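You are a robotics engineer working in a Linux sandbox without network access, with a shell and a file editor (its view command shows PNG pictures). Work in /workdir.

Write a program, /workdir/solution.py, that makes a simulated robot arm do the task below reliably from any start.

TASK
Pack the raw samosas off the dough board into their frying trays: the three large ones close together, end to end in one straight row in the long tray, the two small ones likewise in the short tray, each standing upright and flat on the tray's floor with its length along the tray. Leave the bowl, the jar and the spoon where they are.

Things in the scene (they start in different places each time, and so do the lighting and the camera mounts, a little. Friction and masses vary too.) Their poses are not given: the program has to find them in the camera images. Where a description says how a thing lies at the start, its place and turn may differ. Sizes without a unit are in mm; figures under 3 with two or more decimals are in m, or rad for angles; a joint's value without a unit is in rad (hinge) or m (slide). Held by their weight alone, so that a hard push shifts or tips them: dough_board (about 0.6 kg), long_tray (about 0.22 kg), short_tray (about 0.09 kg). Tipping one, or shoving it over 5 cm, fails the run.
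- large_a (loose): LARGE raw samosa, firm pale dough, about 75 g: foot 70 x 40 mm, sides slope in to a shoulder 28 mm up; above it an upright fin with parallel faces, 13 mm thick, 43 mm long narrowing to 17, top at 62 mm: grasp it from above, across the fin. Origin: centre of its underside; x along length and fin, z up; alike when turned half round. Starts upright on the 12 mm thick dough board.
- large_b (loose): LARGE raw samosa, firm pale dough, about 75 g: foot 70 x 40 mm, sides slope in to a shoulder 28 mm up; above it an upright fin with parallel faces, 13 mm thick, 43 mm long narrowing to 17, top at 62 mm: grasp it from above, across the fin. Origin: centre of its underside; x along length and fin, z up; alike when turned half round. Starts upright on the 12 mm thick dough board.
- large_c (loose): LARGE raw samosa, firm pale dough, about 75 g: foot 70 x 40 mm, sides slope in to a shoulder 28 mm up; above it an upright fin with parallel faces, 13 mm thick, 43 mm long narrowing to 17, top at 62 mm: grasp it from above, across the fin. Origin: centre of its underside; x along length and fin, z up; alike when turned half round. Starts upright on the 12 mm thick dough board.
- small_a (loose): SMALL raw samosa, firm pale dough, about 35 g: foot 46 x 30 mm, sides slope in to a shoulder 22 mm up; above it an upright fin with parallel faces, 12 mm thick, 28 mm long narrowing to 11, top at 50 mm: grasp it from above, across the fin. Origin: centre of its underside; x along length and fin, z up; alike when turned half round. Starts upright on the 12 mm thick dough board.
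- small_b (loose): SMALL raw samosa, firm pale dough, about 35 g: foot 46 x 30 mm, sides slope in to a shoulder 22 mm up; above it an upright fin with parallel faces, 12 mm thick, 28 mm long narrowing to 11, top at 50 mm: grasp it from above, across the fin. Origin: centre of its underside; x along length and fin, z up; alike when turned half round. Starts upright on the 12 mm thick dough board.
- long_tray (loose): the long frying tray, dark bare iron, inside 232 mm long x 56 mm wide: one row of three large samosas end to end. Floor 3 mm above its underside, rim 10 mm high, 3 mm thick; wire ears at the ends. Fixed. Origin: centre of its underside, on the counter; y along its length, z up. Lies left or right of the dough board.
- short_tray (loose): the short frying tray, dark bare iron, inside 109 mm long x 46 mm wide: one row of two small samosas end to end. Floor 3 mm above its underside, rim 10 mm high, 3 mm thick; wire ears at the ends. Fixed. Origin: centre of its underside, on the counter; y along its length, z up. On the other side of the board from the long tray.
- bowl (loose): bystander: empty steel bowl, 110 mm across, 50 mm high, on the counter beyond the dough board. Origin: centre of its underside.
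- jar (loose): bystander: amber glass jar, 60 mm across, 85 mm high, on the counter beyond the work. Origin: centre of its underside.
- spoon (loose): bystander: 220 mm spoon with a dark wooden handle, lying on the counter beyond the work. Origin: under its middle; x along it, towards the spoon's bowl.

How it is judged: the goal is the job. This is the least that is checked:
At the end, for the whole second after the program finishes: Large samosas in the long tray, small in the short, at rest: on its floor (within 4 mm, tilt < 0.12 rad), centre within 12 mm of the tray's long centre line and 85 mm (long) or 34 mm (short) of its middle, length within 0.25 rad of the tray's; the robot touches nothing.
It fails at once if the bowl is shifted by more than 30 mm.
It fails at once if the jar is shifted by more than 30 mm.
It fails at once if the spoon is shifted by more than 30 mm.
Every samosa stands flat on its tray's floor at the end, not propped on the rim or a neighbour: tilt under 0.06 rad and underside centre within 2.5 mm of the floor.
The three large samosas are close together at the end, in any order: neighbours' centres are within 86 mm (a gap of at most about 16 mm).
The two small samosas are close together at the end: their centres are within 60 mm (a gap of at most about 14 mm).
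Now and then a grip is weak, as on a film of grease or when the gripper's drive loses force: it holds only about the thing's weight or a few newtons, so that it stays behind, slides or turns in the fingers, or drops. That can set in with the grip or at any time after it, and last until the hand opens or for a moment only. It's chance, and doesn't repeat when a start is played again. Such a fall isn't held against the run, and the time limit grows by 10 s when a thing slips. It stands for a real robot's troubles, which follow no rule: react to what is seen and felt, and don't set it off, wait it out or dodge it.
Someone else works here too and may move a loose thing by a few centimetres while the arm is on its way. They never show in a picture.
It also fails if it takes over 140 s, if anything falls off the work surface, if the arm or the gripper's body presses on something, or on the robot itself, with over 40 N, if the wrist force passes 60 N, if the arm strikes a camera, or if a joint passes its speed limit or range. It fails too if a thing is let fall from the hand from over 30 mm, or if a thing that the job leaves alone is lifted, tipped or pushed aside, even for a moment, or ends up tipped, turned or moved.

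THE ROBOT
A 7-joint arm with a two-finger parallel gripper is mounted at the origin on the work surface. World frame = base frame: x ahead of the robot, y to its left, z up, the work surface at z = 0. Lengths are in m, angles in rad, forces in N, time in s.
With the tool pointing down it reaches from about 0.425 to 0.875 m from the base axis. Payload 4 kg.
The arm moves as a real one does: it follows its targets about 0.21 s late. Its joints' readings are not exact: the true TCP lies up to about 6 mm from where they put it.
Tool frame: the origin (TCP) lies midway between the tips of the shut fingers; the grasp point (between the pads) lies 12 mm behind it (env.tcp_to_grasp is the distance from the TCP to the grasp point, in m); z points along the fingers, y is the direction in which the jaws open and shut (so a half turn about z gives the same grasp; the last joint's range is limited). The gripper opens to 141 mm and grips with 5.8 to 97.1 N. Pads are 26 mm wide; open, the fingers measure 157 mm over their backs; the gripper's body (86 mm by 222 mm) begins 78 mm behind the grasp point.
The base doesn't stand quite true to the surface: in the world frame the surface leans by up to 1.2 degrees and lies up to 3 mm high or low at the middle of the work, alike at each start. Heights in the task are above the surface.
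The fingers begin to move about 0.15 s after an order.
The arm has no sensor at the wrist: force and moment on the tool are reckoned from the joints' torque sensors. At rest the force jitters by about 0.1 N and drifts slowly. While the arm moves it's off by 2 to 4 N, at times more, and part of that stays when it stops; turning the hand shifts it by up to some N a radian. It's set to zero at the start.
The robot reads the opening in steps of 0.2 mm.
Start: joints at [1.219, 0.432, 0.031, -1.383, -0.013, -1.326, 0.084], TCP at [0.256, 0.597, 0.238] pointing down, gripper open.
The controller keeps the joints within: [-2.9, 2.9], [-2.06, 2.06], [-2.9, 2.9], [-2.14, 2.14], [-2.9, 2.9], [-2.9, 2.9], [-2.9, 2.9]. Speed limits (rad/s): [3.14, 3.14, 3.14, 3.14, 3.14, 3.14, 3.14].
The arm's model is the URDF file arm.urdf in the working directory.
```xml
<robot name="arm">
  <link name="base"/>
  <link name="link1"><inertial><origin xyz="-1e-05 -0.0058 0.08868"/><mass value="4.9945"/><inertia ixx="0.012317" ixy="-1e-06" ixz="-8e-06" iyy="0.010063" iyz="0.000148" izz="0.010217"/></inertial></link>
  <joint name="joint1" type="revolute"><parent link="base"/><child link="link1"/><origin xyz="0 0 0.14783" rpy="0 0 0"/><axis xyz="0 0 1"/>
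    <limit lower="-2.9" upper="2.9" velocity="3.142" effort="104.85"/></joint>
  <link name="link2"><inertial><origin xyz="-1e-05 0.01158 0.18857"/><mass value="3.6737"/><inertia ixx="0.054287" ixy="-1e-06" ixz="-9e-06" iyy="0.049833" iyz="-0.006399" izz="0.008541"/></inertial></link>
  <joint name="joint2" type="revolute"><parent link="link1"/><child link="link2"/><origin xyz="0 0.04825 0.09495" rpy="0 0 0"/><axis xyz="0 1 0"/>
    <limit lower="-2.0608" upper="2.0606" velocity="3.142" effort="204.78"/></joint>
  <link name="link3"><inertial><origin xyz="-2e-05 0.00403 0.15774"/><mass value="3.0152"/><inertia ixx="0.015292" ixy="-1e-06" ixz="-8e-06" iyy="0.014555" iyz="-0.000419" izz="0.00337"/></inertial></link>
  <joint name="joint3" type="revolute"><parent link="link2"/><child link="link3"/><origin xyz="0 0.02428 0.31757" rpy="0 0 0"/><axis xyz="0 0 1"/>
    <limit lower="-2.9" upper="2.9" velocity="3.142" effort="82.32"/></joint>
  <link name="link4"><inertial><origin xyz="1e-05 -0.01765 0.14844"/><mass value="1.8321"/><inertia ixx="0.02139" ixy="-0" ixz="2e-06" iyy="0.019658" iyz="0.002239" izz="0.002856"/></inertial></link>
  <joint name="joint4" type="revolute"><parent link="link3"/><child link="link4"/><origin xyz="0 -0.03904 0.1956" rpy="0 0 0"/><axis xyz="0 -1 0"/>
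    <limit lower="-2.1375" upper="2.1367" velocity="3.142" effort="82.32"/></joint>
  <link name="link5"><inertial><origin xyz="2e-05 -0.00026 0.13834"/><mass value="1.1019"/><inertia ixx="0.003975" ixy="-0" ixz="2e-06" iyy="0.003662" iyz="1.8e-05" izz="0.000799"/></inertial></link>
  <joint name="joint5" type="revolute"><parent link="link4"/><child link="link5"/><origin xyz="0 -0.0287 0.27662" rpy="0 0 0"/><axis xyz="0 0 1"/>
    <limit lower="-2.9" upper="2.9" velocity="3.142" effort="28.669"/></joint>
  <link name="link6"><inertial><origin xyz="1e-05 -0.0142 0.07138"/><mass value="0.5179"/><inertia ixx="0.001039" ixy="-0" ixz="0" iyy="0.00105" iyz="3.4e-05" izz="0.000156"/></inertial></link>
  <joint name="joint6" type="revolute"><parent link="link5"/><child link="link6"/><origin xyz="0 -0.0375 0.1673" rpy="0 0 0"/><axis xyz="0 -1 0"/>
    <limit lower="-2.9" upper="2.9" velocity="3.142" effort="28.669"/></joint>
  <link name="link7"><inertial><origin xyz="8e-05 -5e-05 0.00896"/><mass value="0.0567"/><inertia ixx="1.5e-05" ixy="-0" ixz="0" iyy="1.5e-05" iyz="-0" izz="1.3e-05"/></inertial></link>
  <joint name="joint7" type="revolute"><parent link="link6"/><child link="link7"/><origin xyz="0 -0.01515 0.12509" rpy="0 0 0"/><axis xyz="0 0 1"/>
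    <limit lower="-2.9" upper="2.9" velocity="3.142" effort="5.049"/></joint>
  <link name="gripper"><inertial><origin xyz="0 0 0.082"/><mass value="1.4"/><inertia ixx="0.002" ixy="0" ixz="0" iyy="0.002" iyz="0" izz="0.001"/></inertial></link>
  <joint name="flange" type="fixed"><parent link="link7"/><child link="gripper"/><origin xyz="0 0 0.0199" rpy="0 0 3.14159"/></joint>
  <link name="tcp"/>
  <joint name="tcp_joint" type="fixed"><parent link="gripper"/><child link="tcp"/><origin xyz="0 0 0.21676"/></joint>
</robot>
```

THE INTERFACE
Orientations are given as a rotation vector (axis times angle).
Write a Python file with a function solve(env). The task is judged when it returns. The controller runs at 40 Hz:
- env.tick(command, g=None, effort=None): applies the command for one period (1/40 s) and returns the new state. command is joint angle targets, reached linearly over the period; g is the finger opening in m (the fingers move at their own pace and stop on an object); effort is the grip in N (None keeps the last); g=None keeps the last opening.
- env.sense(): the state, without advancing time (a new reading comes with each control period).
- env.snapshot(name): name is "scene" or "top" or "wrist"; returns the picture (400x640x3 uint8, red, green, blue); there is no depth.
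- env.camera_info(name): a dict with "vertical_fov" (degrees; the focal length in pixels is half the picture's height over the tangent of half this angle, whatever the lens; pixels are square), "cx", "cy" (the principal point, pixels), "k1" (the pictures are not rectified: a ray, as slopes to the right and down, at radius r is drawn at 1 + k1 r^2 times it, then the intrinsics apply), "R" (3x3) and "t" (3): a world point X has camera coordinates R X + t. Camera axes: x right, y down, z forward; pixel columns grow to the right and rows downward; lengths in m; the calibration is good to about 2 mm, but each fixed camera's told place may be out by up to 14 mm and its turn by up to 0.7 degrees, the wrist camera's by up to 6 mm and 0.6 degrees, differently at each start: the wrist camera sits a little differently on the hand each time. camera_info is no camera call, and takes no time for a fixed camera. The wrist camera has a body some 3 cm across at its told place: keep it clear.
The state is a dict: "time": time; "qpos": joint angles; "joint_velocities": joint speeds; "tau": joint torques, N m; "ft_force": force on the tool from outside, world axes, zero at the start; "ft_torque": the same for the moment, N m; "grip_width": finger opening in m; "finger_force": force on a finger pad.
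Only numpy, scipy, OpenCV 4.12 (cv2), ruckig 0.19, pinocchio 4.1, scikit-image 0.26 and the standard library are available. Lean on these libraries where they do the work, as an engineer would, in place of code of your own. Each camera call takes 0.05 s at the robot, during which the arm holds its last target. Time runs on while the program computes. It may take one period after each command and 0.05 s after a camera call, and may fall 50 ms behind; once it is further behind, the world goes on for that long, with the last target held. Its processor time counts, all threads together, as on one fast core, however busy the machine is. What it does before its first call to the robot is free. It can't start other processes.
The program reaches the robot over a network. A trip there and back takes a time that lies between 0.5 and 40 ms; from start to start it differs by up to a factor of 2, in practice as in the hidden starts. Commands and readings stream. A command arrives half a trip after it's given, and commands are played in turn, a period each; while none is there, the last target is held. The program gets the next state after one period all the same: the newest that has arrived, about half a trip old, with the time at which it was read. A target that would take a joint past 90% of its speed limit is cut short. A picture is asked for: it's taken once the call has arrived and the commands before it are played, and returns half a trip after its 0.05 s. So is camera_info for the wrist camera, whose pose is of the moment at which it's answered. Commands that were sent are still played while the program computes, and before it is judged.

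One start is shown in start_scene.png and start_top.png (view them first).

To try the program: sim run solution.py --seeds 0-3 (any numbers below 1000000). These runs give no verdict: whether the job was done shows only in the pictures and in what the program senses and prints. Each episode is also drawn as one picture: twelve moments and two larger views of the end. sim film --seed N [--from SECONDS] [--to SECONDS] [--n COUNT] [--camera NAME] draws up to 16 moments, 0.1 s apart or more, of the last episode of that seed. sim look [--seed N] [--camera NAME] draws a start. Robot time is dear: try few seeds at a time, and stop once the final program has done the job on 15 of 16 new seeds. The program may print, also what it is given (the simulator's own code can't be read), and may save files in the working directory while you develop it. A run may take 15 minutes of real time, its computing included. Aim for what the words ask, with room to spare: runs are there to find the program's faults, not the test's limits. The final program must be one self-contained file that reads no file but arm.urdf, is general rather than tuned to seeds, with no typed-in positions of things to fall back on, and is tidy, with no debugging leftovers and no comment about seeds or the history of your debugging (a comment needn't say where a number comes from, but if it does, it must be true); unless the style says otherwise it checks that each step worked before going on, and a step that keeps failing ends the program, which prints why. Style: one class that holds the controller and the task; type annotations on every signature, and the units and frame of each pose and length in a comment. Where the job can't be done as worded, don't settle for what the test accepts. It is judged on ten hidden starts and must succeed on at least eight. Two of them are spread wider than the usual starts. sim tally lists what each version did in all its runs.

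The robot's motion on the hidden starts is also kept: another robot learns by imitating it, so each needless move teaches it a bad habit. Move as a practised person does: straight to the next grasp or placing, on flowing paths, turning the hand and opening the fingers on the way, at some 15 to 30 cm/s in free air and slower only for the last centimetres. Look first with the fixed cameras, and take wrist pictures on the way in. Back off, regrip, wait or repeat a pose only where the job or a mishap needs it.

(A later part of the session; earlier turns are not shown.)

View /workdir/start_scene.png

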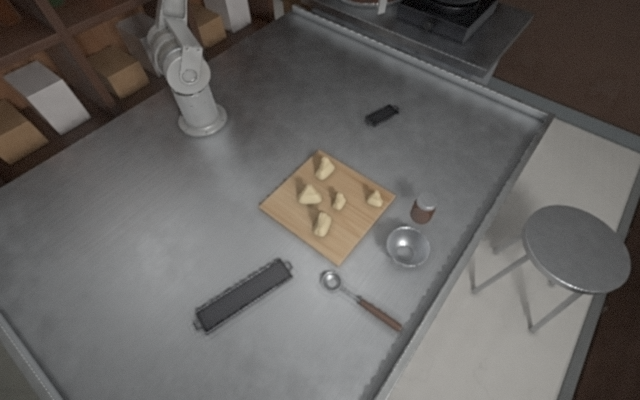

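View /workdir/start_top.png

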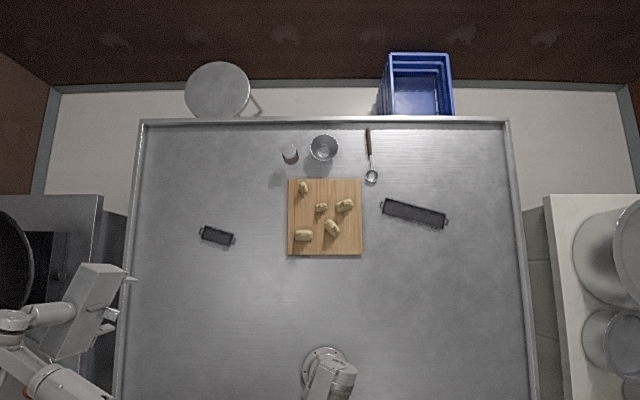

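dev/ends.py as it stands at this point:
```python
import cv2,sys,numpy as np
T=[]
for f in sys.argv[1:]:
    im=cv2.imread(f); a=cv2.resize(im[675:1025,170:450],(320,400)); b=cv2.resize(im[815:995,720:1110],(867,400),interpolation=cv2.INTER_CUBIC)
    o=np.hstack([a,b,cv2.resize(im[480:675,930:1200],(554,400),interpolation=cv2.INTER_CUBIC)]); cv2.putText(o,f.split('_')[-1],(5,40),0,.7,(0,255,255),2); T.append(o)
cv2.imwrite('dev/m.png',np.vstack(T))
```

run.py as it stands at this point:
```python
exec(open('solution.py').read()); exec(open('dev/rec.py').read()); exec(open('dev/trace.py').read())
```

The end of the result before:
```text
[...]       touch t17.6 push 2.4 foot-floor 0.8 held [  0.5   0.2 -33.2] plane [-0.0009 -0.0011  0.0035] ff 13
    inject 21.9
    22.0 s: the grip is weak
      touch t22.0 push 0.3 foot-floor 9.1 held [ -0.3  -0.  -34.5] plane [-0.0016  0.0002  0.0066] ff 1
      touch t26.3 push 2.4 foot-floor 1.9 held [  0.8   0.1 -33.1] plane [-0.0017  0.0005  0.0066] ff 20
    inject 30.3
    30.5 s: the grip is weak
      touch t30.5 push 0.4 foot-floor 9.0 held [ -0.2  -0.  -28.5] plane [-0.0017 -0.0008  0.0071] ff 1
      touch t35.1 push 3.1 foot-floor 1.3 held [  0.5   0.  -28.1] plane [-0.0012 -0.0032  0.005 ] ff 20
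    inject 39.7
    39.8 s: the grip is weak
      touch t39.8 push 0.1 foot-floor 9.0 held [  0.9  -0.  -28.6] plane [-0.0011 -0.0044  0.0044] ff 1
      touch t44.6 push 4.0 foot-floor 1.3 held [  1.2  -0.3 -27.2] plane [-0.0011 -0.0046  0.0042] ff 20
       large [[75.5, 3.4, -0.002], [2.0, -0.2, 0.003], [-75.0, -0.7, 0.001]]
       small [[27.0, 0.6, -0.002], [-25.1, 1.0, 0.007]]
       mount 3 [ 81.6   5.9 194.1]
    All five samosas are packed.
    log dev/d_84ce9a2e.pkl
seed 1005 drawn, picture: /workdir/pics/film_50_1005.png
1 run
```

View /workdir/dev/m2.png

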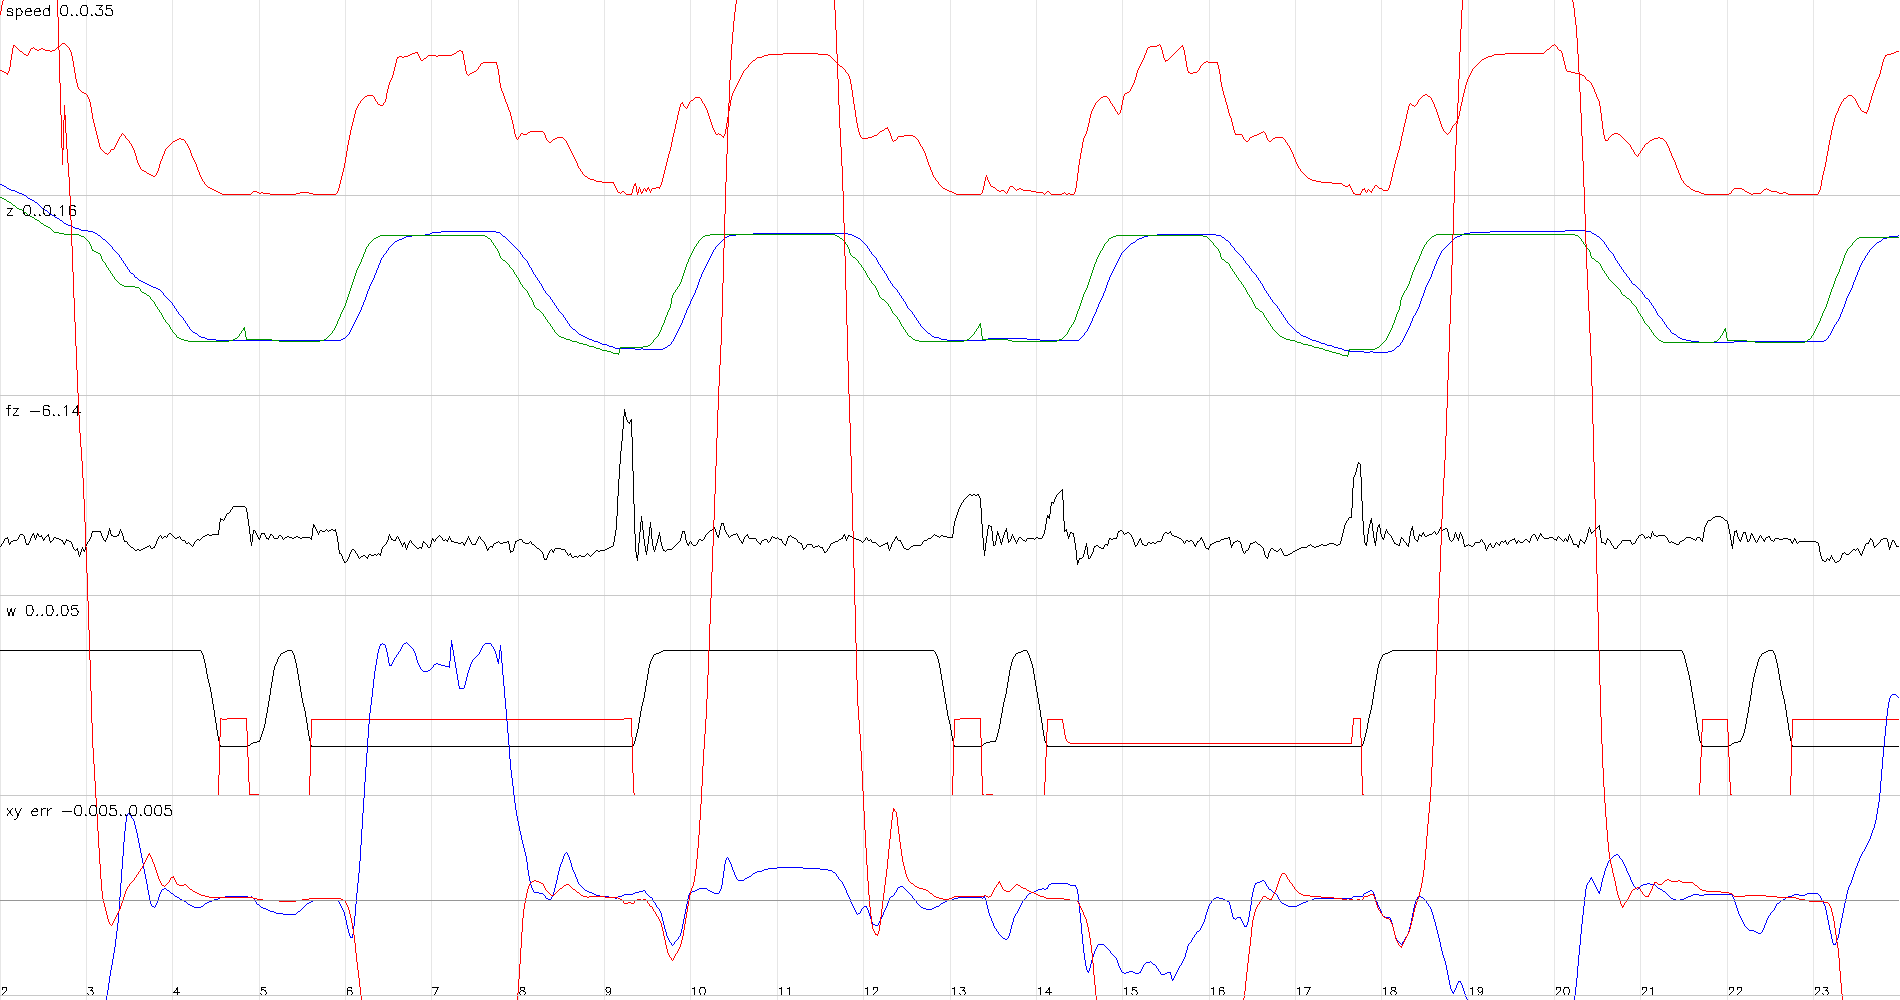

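```bash
cd /workdir && diff dev/v5.py solution.py | grep '^>' | sed -n '95,200p'; grep -n "fit_hand" solution.py; python3 - <<'E'
import ast,re
src=open('/workdir/solution.py').read(); t=ast.parse(src)
for n in ast.walk(t):
    if isinstance(n,ast.FunctionDef) and (n.returns is None or any(a.annotation is None and a.arg!='self' for a in n.args.args)): print('unannot',n.name)
for n in t.body:
    names=[n.name] if hasattr(n,'name') else [x.id for x in getattr(n,'targets',[]) if hasattr(x,'id')]
    if isinstance(n,ast.ClassDef): names+=[m.name for m in n.body if hasattr(m,'name')]
    if isinstance(n,(ast.Import,ast.ImportFrom)): names=[a.asname or a.name for a in n.names]
    for k in names:
        if len(re.findall(r'\b'+k+r'\b',src))<2: print('unused',k)
E
grep -niE "seed|debug|environ|TODO" solution.py; md5sum solution.py; cp solution.py dev/v9.py
```

```bash
cd /workdir && sim run solution.py --seeds 2000-2003 | tee dev/o.txt; python3 dev/ends.py $(grep -o '/workdir/pics/.*png' dev/o.txt)
```

View /workdir/dev/m.png

```text
>     relief = cv2.GaussianBlur(shading, (0, 0), 4) / (cv2.GaussianBlur(inner, (0, 0), 4) + 0.01)
>     peaks *= np.clip((relief - 0.015) / 0.02, 0, 1)  # a pale patch of wood has none
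>             if self.held and self.state["grip_width"] < self.held.kind.thick - 4 * MM:
>                 if self.upright.task.target_position[0] < self.height:  # the shut fingers must not land on it
>                     self.hold_height()
>                 self.hold_height()
>         task.min_velocity, task.max_velocity = [min(-speed, *task.current_velocity)], [max(speed, *task.current_velocity)]
>     def hold_height(self) -> None:
>         """Stop going up or down, and take back the part of the way that the arm has yet to follow."""
>         mark_dough(view, self.colours[name], 0.3)
>             self.step()
>         if not self.held and not any(samosa.seated for samosa in self.samosas):  # while there is dough on the board
>             colours = learn_colours(view, 1 - view.hidden)
>             self.colours["wrist"] = max(self.colours.get("wrist", colours), colours, key=lambda known: known.support)
>         mark_dough(view, self.colours["wrist"], 1.5)
>         if found.agree > 0.89:
>         self.board = MAP_CORNER + MAP_CELL * np.array(cv2.minAreaRect(max(patches, key=cv2.contourArea))[0][::-1])
>         light = np.log(flatten(view, view.light, 6 * MM) + 8)
>         left, right = (spot_trays(light, self.board, side) for side in (1, -1))
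>         for found in max((left[0], right[1]), (right[0], left[1]), key=lambda pair: pair[0].score + pair[1].score):
>             if found.score < 0.45:
>                 raise RuntimeError(f"the top camera does not show the tray for the {found.kind.name} samosas")
>             self.trays.append(make_thing(found.kind, found.pose, rough=True))
>     def is_missing(self, kind: Record) -> bool:
>         """Whether a samosa of a kind is neither on the map nor in the hand."""
>         return sum(samosa.kind is kind for samosa in self.samosas + [self.held] if samosa) < kind.count
> 
>         Seated ones are refitted only if well in view and of the kind with_tray, whose tray the picture shows."""
>             if samosa.seated and (samosa.kind is not with_tray
>                                   or outline(view, samosa.kind.parts, view.hidden, samosa.pose)[2] < 0.55):
>         samosa.seated &= distance(samosa.pose, pose) < 12 * MM and abs(wrap(yaw_of(pose) - yaw_of(samosa.pose), np.pi)) < 0.1
>         if found.agree > (0.9 if samosa.dropped else 0.65 if stayed else 0.75) and found.seen > (0.35 if stayed else 0.6):
>             if any(kind is other for other in fallen) and fits[-1].agree < 0.92 and fits[-1].seen > 0.4:
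>         """Explain a mask of dough by samosas: by one of those missed if it is near, else by a new one.
>         Then seek those still missed where they were, as the mask is patchy on a dough-coloured board."""
>         dough, untried = dough.copy(), (dough, unknown.copy())
>             _, density, _, cell = cv2.minMaxLoc(cv2.GaussianBlur(shrink(dough), (0, 0), 2.5))
>             if density < 0.55:
>             pixel = tuple(SHRINK * index + SHRINK // 2 for index in cell)
>             if old:
>                 fallen = [old.kind] * (old.dropped or (whole and not old.rough))
>             else:
>                 fallen = [kind for kind in (LARGE, SMALL) if whole and self.is_missing(kind)]
>             found = self.identify(view, dough_evidence(view, dough, unknown), spot[:3, 3], fallen)
>             cv2.circle(done, pixel, 20, 1, -1)
>         for old in missed:
>             if not old.in_sight and outline(view, old.kind.parts, view.hidden, old.pose)[2] > 0.6:
>                 spot = np.append(old.pose[:2, 3], self.counter(old.pose[:3, 3]))
>                 found = self.identify(view, dough_evidence(view, *untried), spot, [])
>                 if found.agree > (0.85 if old.dropped else 0.75) and found.seen > 0.6:
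>                     self.accept(view, old, found)
>                 if (abs(error[:2, 3]) < [5 * MM, 4 * MM]).all() and abs(wrap(yaw_of(error), np.pi)) < 0.08 and error[2, 2] > 0.995:
>             self.hold_height()  # the arm lags its commands, so the hand has hardly risen yet
>             target = self.let_go()
>             self.open_fingers()
>         raise InterruptedError("the grip stays weak")
>             self.hold_height()
>         put_back = blocked()
>         if put_back:
>             raise InterruptedError("another samosa is in the way in the tray")
>         if not self.held and self.is_missing(tray.kind):
433:def fit_hand(view: Record, hand: Array, opening: float) -> Record:
731:        found = fit_hand(view, view.hand, opening)
unused annotations
unused __init__
7df1cf299a98d5d597b0b3d2c5b1e377  solution.py
```

```text
seed 2000: ran (43.61 s, 0.06 s of it while the program computed)
  peaks (forces smoothed over 0.04 s; joint_speed as a share of its limit): {'wrist_N': 12.85, 'joint_speed': 0.43}; upsets: ['long_tray was moved 18 mm at 21.6 s']
  printed:
    9.2 s: the wrist camera could not make out the goal
    All five samosas are packed.
seed 2001: ran (43.16 s, 0.05 s of it while the program computed)
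  peaks (forces smoothed over 0.04 s; joint_speed as a share of its limit): {'wrist_N': 18.39, 'joint_speed': 0.42}
  printed:
    4.4 s: the grip is weak
    5.5 s: the grip is weak
    All five samosas are packed.
seed 2002: ran (42.55 s, 0.07 s of it while the program computed)
  peaks (forces smoothed over 0.04 s; joint_speed as a share of its limit): {'wrist_N': 14.24, 'joint_speed': 0.37}
  printed:
    All five samosas are packed.
seed 2003: ran (40.69 s, 0.05 s of it while the program computed)
  peaks (forces smoothed over 0.04 s; joint_speed as a share of its limit): {'wrist_N': 14.47, 'joint_speed': 0.35}
  printed:
    All five samosas are packed.
seed 2000 drawn, picture: /workdir/pics/film_54_2000.png
seed 2001 drawn, picture: /workdir/pics/film_54_2001.png
seed 2002 drawn, picture: /workdir/pics/film_54_2002.png
seed 2003 drawn, picture: /workdir/pics/film_54_2003.png
4 run
```

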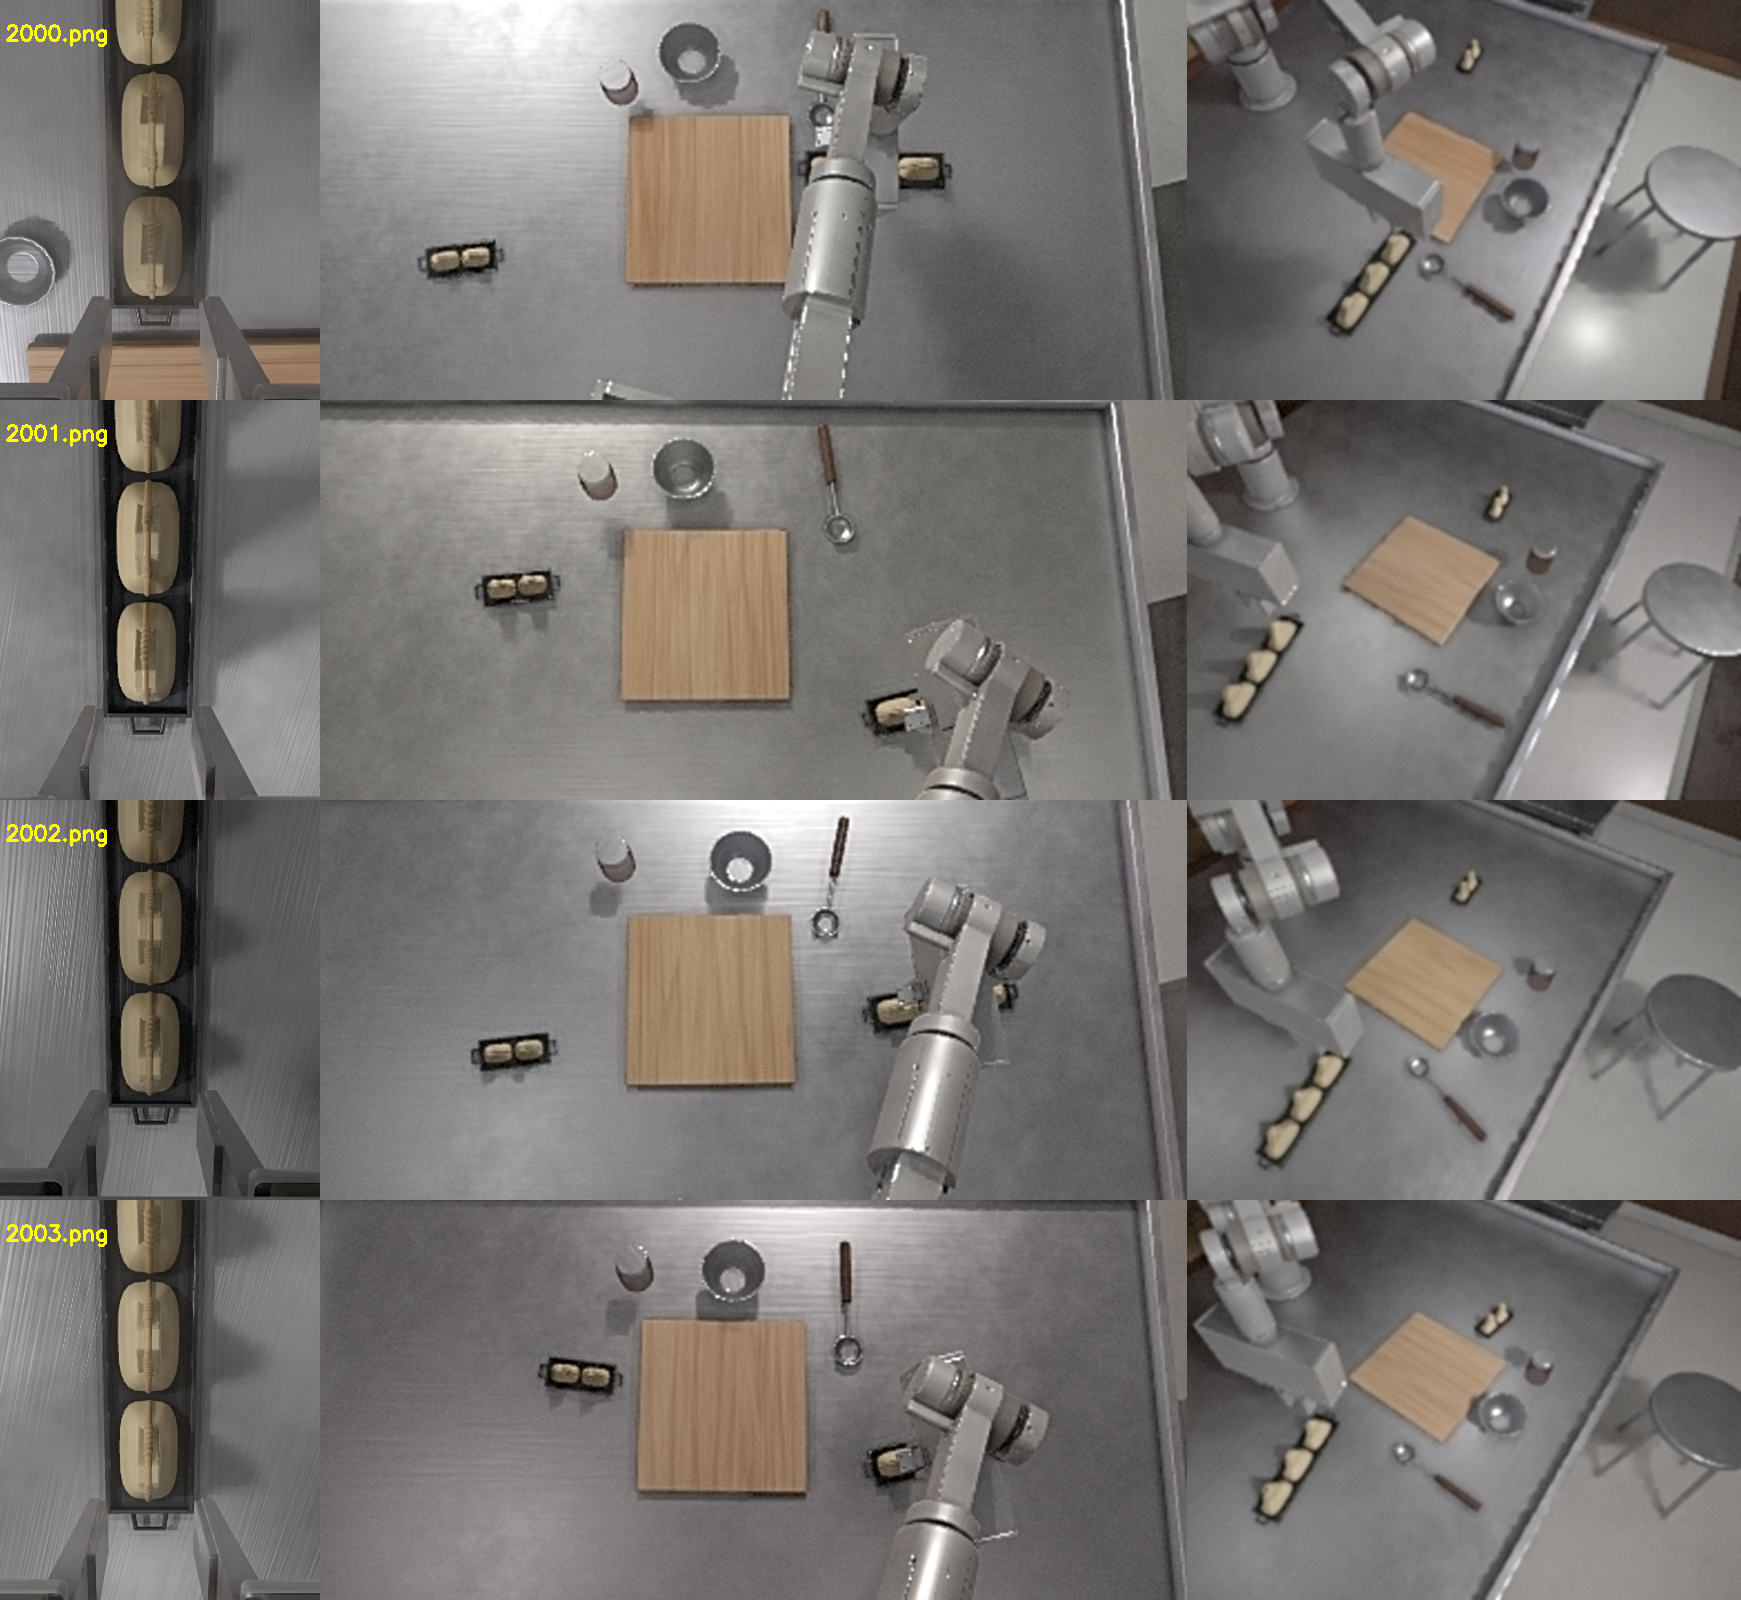

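```bash
cd /workdir && touch dev/VERB; sim run run.py --seeds 2000 > dev/o.txt; cut -c1-190 dev/o.txt | head -32; tail -9 dev/o.txt; f=$(grep -o 'dev/r_.*pkl' dev/o.txt); python3 dev/replay.py $f 0 15
```

View /workdir/dev/m.png

```text
seed 2000: ran (42.75 s, 0.07 s of it while the program computed)
  peaks (forces smoothed over 0.04 s; joint_speed as a share of its limit): {'wrist_N': 11.52, 'joint_speed': 0.42}; upsets: ['long_tray was moved 18 mm at 19.8 s']
  printed:
     1.14+0.19 cpu0.052 z188 eta1.44 T (True, array([450.7, 414.4,   1. ]), 1.695)   5
     2.63+0.22 cpu0.058 z109 eta0.00 -   s[452.5  91.5] s[630.5  61.5] 5
     3.23+0.17 cpu0.042 z79 eta0.01 -   s[450.9  91.3] s[630.6  61.8] 5
     4.07+0.22 cpu0.058 z85 eta0.00 -   s[451.   91.4] s[630.6  62.1] 5
     4.33+0.19 cpu0.050 z77 eta0.00 -   s[450.8  91.6] s[630.2  61.9] 5
     6.92+0.17 cpu0.041 z136 eta0.60 T (True, array([447.7, 413.7,   1. ]), 1.698) ('H', array([  0.5,   0. , -27.7]), array([ 0.  , -0.01, -0.  ]))  4
     7.49+0.17 cpu0.045 z106 eta0.05 T (True, array([448.7, 414.1,   0.9]), 1.696) ('H', array([  0.6,   0.1, -27.4]), array([-0.  , -0.01, -0.  ]))  4
     7.93+0.17 cpu0.038 z59 eta0.00 T (True, array([449.7, 414. ,   1. ]), 1.71) ('H', array([  0.7,   0.1, -26.9]), array([-0.  , -0.01,  0.  ]))  4
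      touch t8.9 push 2.5 foot-floor 3.0 held [  0.7   0.1 -26.9] plane [ 0.0005 -0.0036  0.0003] ff 20
     9.57+0.17 cpu0.042 z103 eta0.00 T (True, array([450.1, 414.7,   1. ]), 1.724)  s[446.4 438.7] 5
     11.19+0.13 cpu0.026 z136 eta0.58 -   s[629.1  61.8] 5
     11.72+0.19 cpu0.053 z103 eta0.00 -   l[649.5 -38.8] s[627.   61.6] 5
     12.17+0.14 cpu0.028 z80 eta0.00 -   l[649.3 -39.4] s[627.2  61.7] 5
     14.81+0.17 cpu0.040 z134 eta0.58 T (True, array([446.9, 413. ,   1.4]), 1.702) ('H', array([ -0.2,  -0. , -27.9]), array([ 0.  , -0.01, -0.  ])) s*[443.5 440.6] 4
     15.38+0.17 cpu0.040 z104 eta0.03 T (True, array([448.5, 413.5,   1.6]), 1.698) ('H', array([ -0.1,   0. , -27.6]), array([ 0.  , -0.01, -0.  ])) s*[445.6 439.1] 4
     15.79+0.16 cpu0.048 z60 eta0.00 T (True, array([448.6, 414.6,   1.6]), 1.701) ('H', array([ -0.1,  -0. , -27.5]), array([ 0.  , -0.01, -0.  ])) s*[445.8 439.4] 4
      touch t16.9 push 2.9 foot-floor 1.7 held [ -0.1  -0.  -27.5] plane [-0.0004 -0.0063  0.0036] ff 20
     17.48+0.17 cpu0.045 z103 eta0.00 T (True, array([448.5, 414.6,   1.9]), 1.7)  s*[445.6 439.9] s[452.1 388.5] 5
     19.87+0.14 cpu0.030 z112 eta0.07 -   l[518.1  32.9] l[537.7 -82.1] l[649.2 -37.3] 5
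     20.43+0.14 cpu0.032 z78 eta0.00 -   l[517.8  33.2] l[537.5 -82.1] l[649.1 -37.2] 5
     23.40+0.17 cpu0.045 z134 eta0.58 T (True, array([ 595.4, -289.1,   -2.3]), -1.592) ('H', array([  0.4,   0.2, -33.7]), array([-0., -0.,  0.])) l[647.1 -33.1] 4
     23.97+0.17 cpu0.040 z104 eta0.04 T (True, array([ 594.8, -289.2,   -2.4]), -1.592) ('H', array([  0.5,   0.1, -33.6]), array([-0.  , -0.01,  0.  ]))  4
     24.36+0.17 cpu0.044 z62 eta0.00 T (True, array([ 594.9, -289.6,   -2.4]), -1.593) ('H', array([  0.5,   0. , -33.7]), array([-0.  , -0.01,  0.  ]))  4
      touch t25.5 push 3.0 foot-floor 0.5 held [  0.5   0.  -33.7] plane [-0.0007 -0.0072  0.0048] ff 20
     26.10+0.17 cpu0.045 z99 eta0.00 T (True, array([ 595. , -289.7,   -2.3]), -1.59)  l[ 593.9 -364.6] 5
     27.94+0.14 cpu0.024 z108 eta0.07 -   l[518.1  33.2] l[649.1 -36.9] 5
     28.28+0.14 cpu0.025 z75 eta0.00 -   l[518.2  33.2] l[649.2 -37.1] 5
     30.40+0.24 cpu0.059 z133 eta0.52 T (True, array([ 596.6, -290.6,   -2.3]), -1.59) ('H', array([  0.2,   0.1, -34.5]), array([-0.  , -0.01,  0.  ]))  4
     30.97+0.17 cpu0.041 z103 eta0.05 T (True, array([ 595.7, -289.7,   -2.4]), -1.595) ('H', array([  0.4,  -0.1, -34.1]), array([ 0.  , -0.02, -0.  ])) l*[ 594.4 -365.7] 4
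      touch t40.3 push 3.3 foot-floor 1.5 held [  1.1   0.1 -32.9] plane [-0.0007 -0.0065  0.005 ] ff 20
     40.92+0.17 cpu0.047 z100 eta0.00 T (True, array([ 596.7, -290.2,   -2.4]), -1.594)  l*[ 597.5 -290.2] l[ 599.9 -211.7] 5
       small [[25.4, -0.4, 0.015], [-26.4, -0.2, -0.001]]
       large [[76.3, 0.4, -0.001], [-0.0, 0.9, -0.005], [-78.6, 1.4, 0.005]]
       mount 3 [ 85.2   3.  196.1]
    All five samosas are packed.
    log dev/r_692e72aa.pkl
seed 2000 drawn, picture: /workdir/pics/film_55_2000.png
1 run
```

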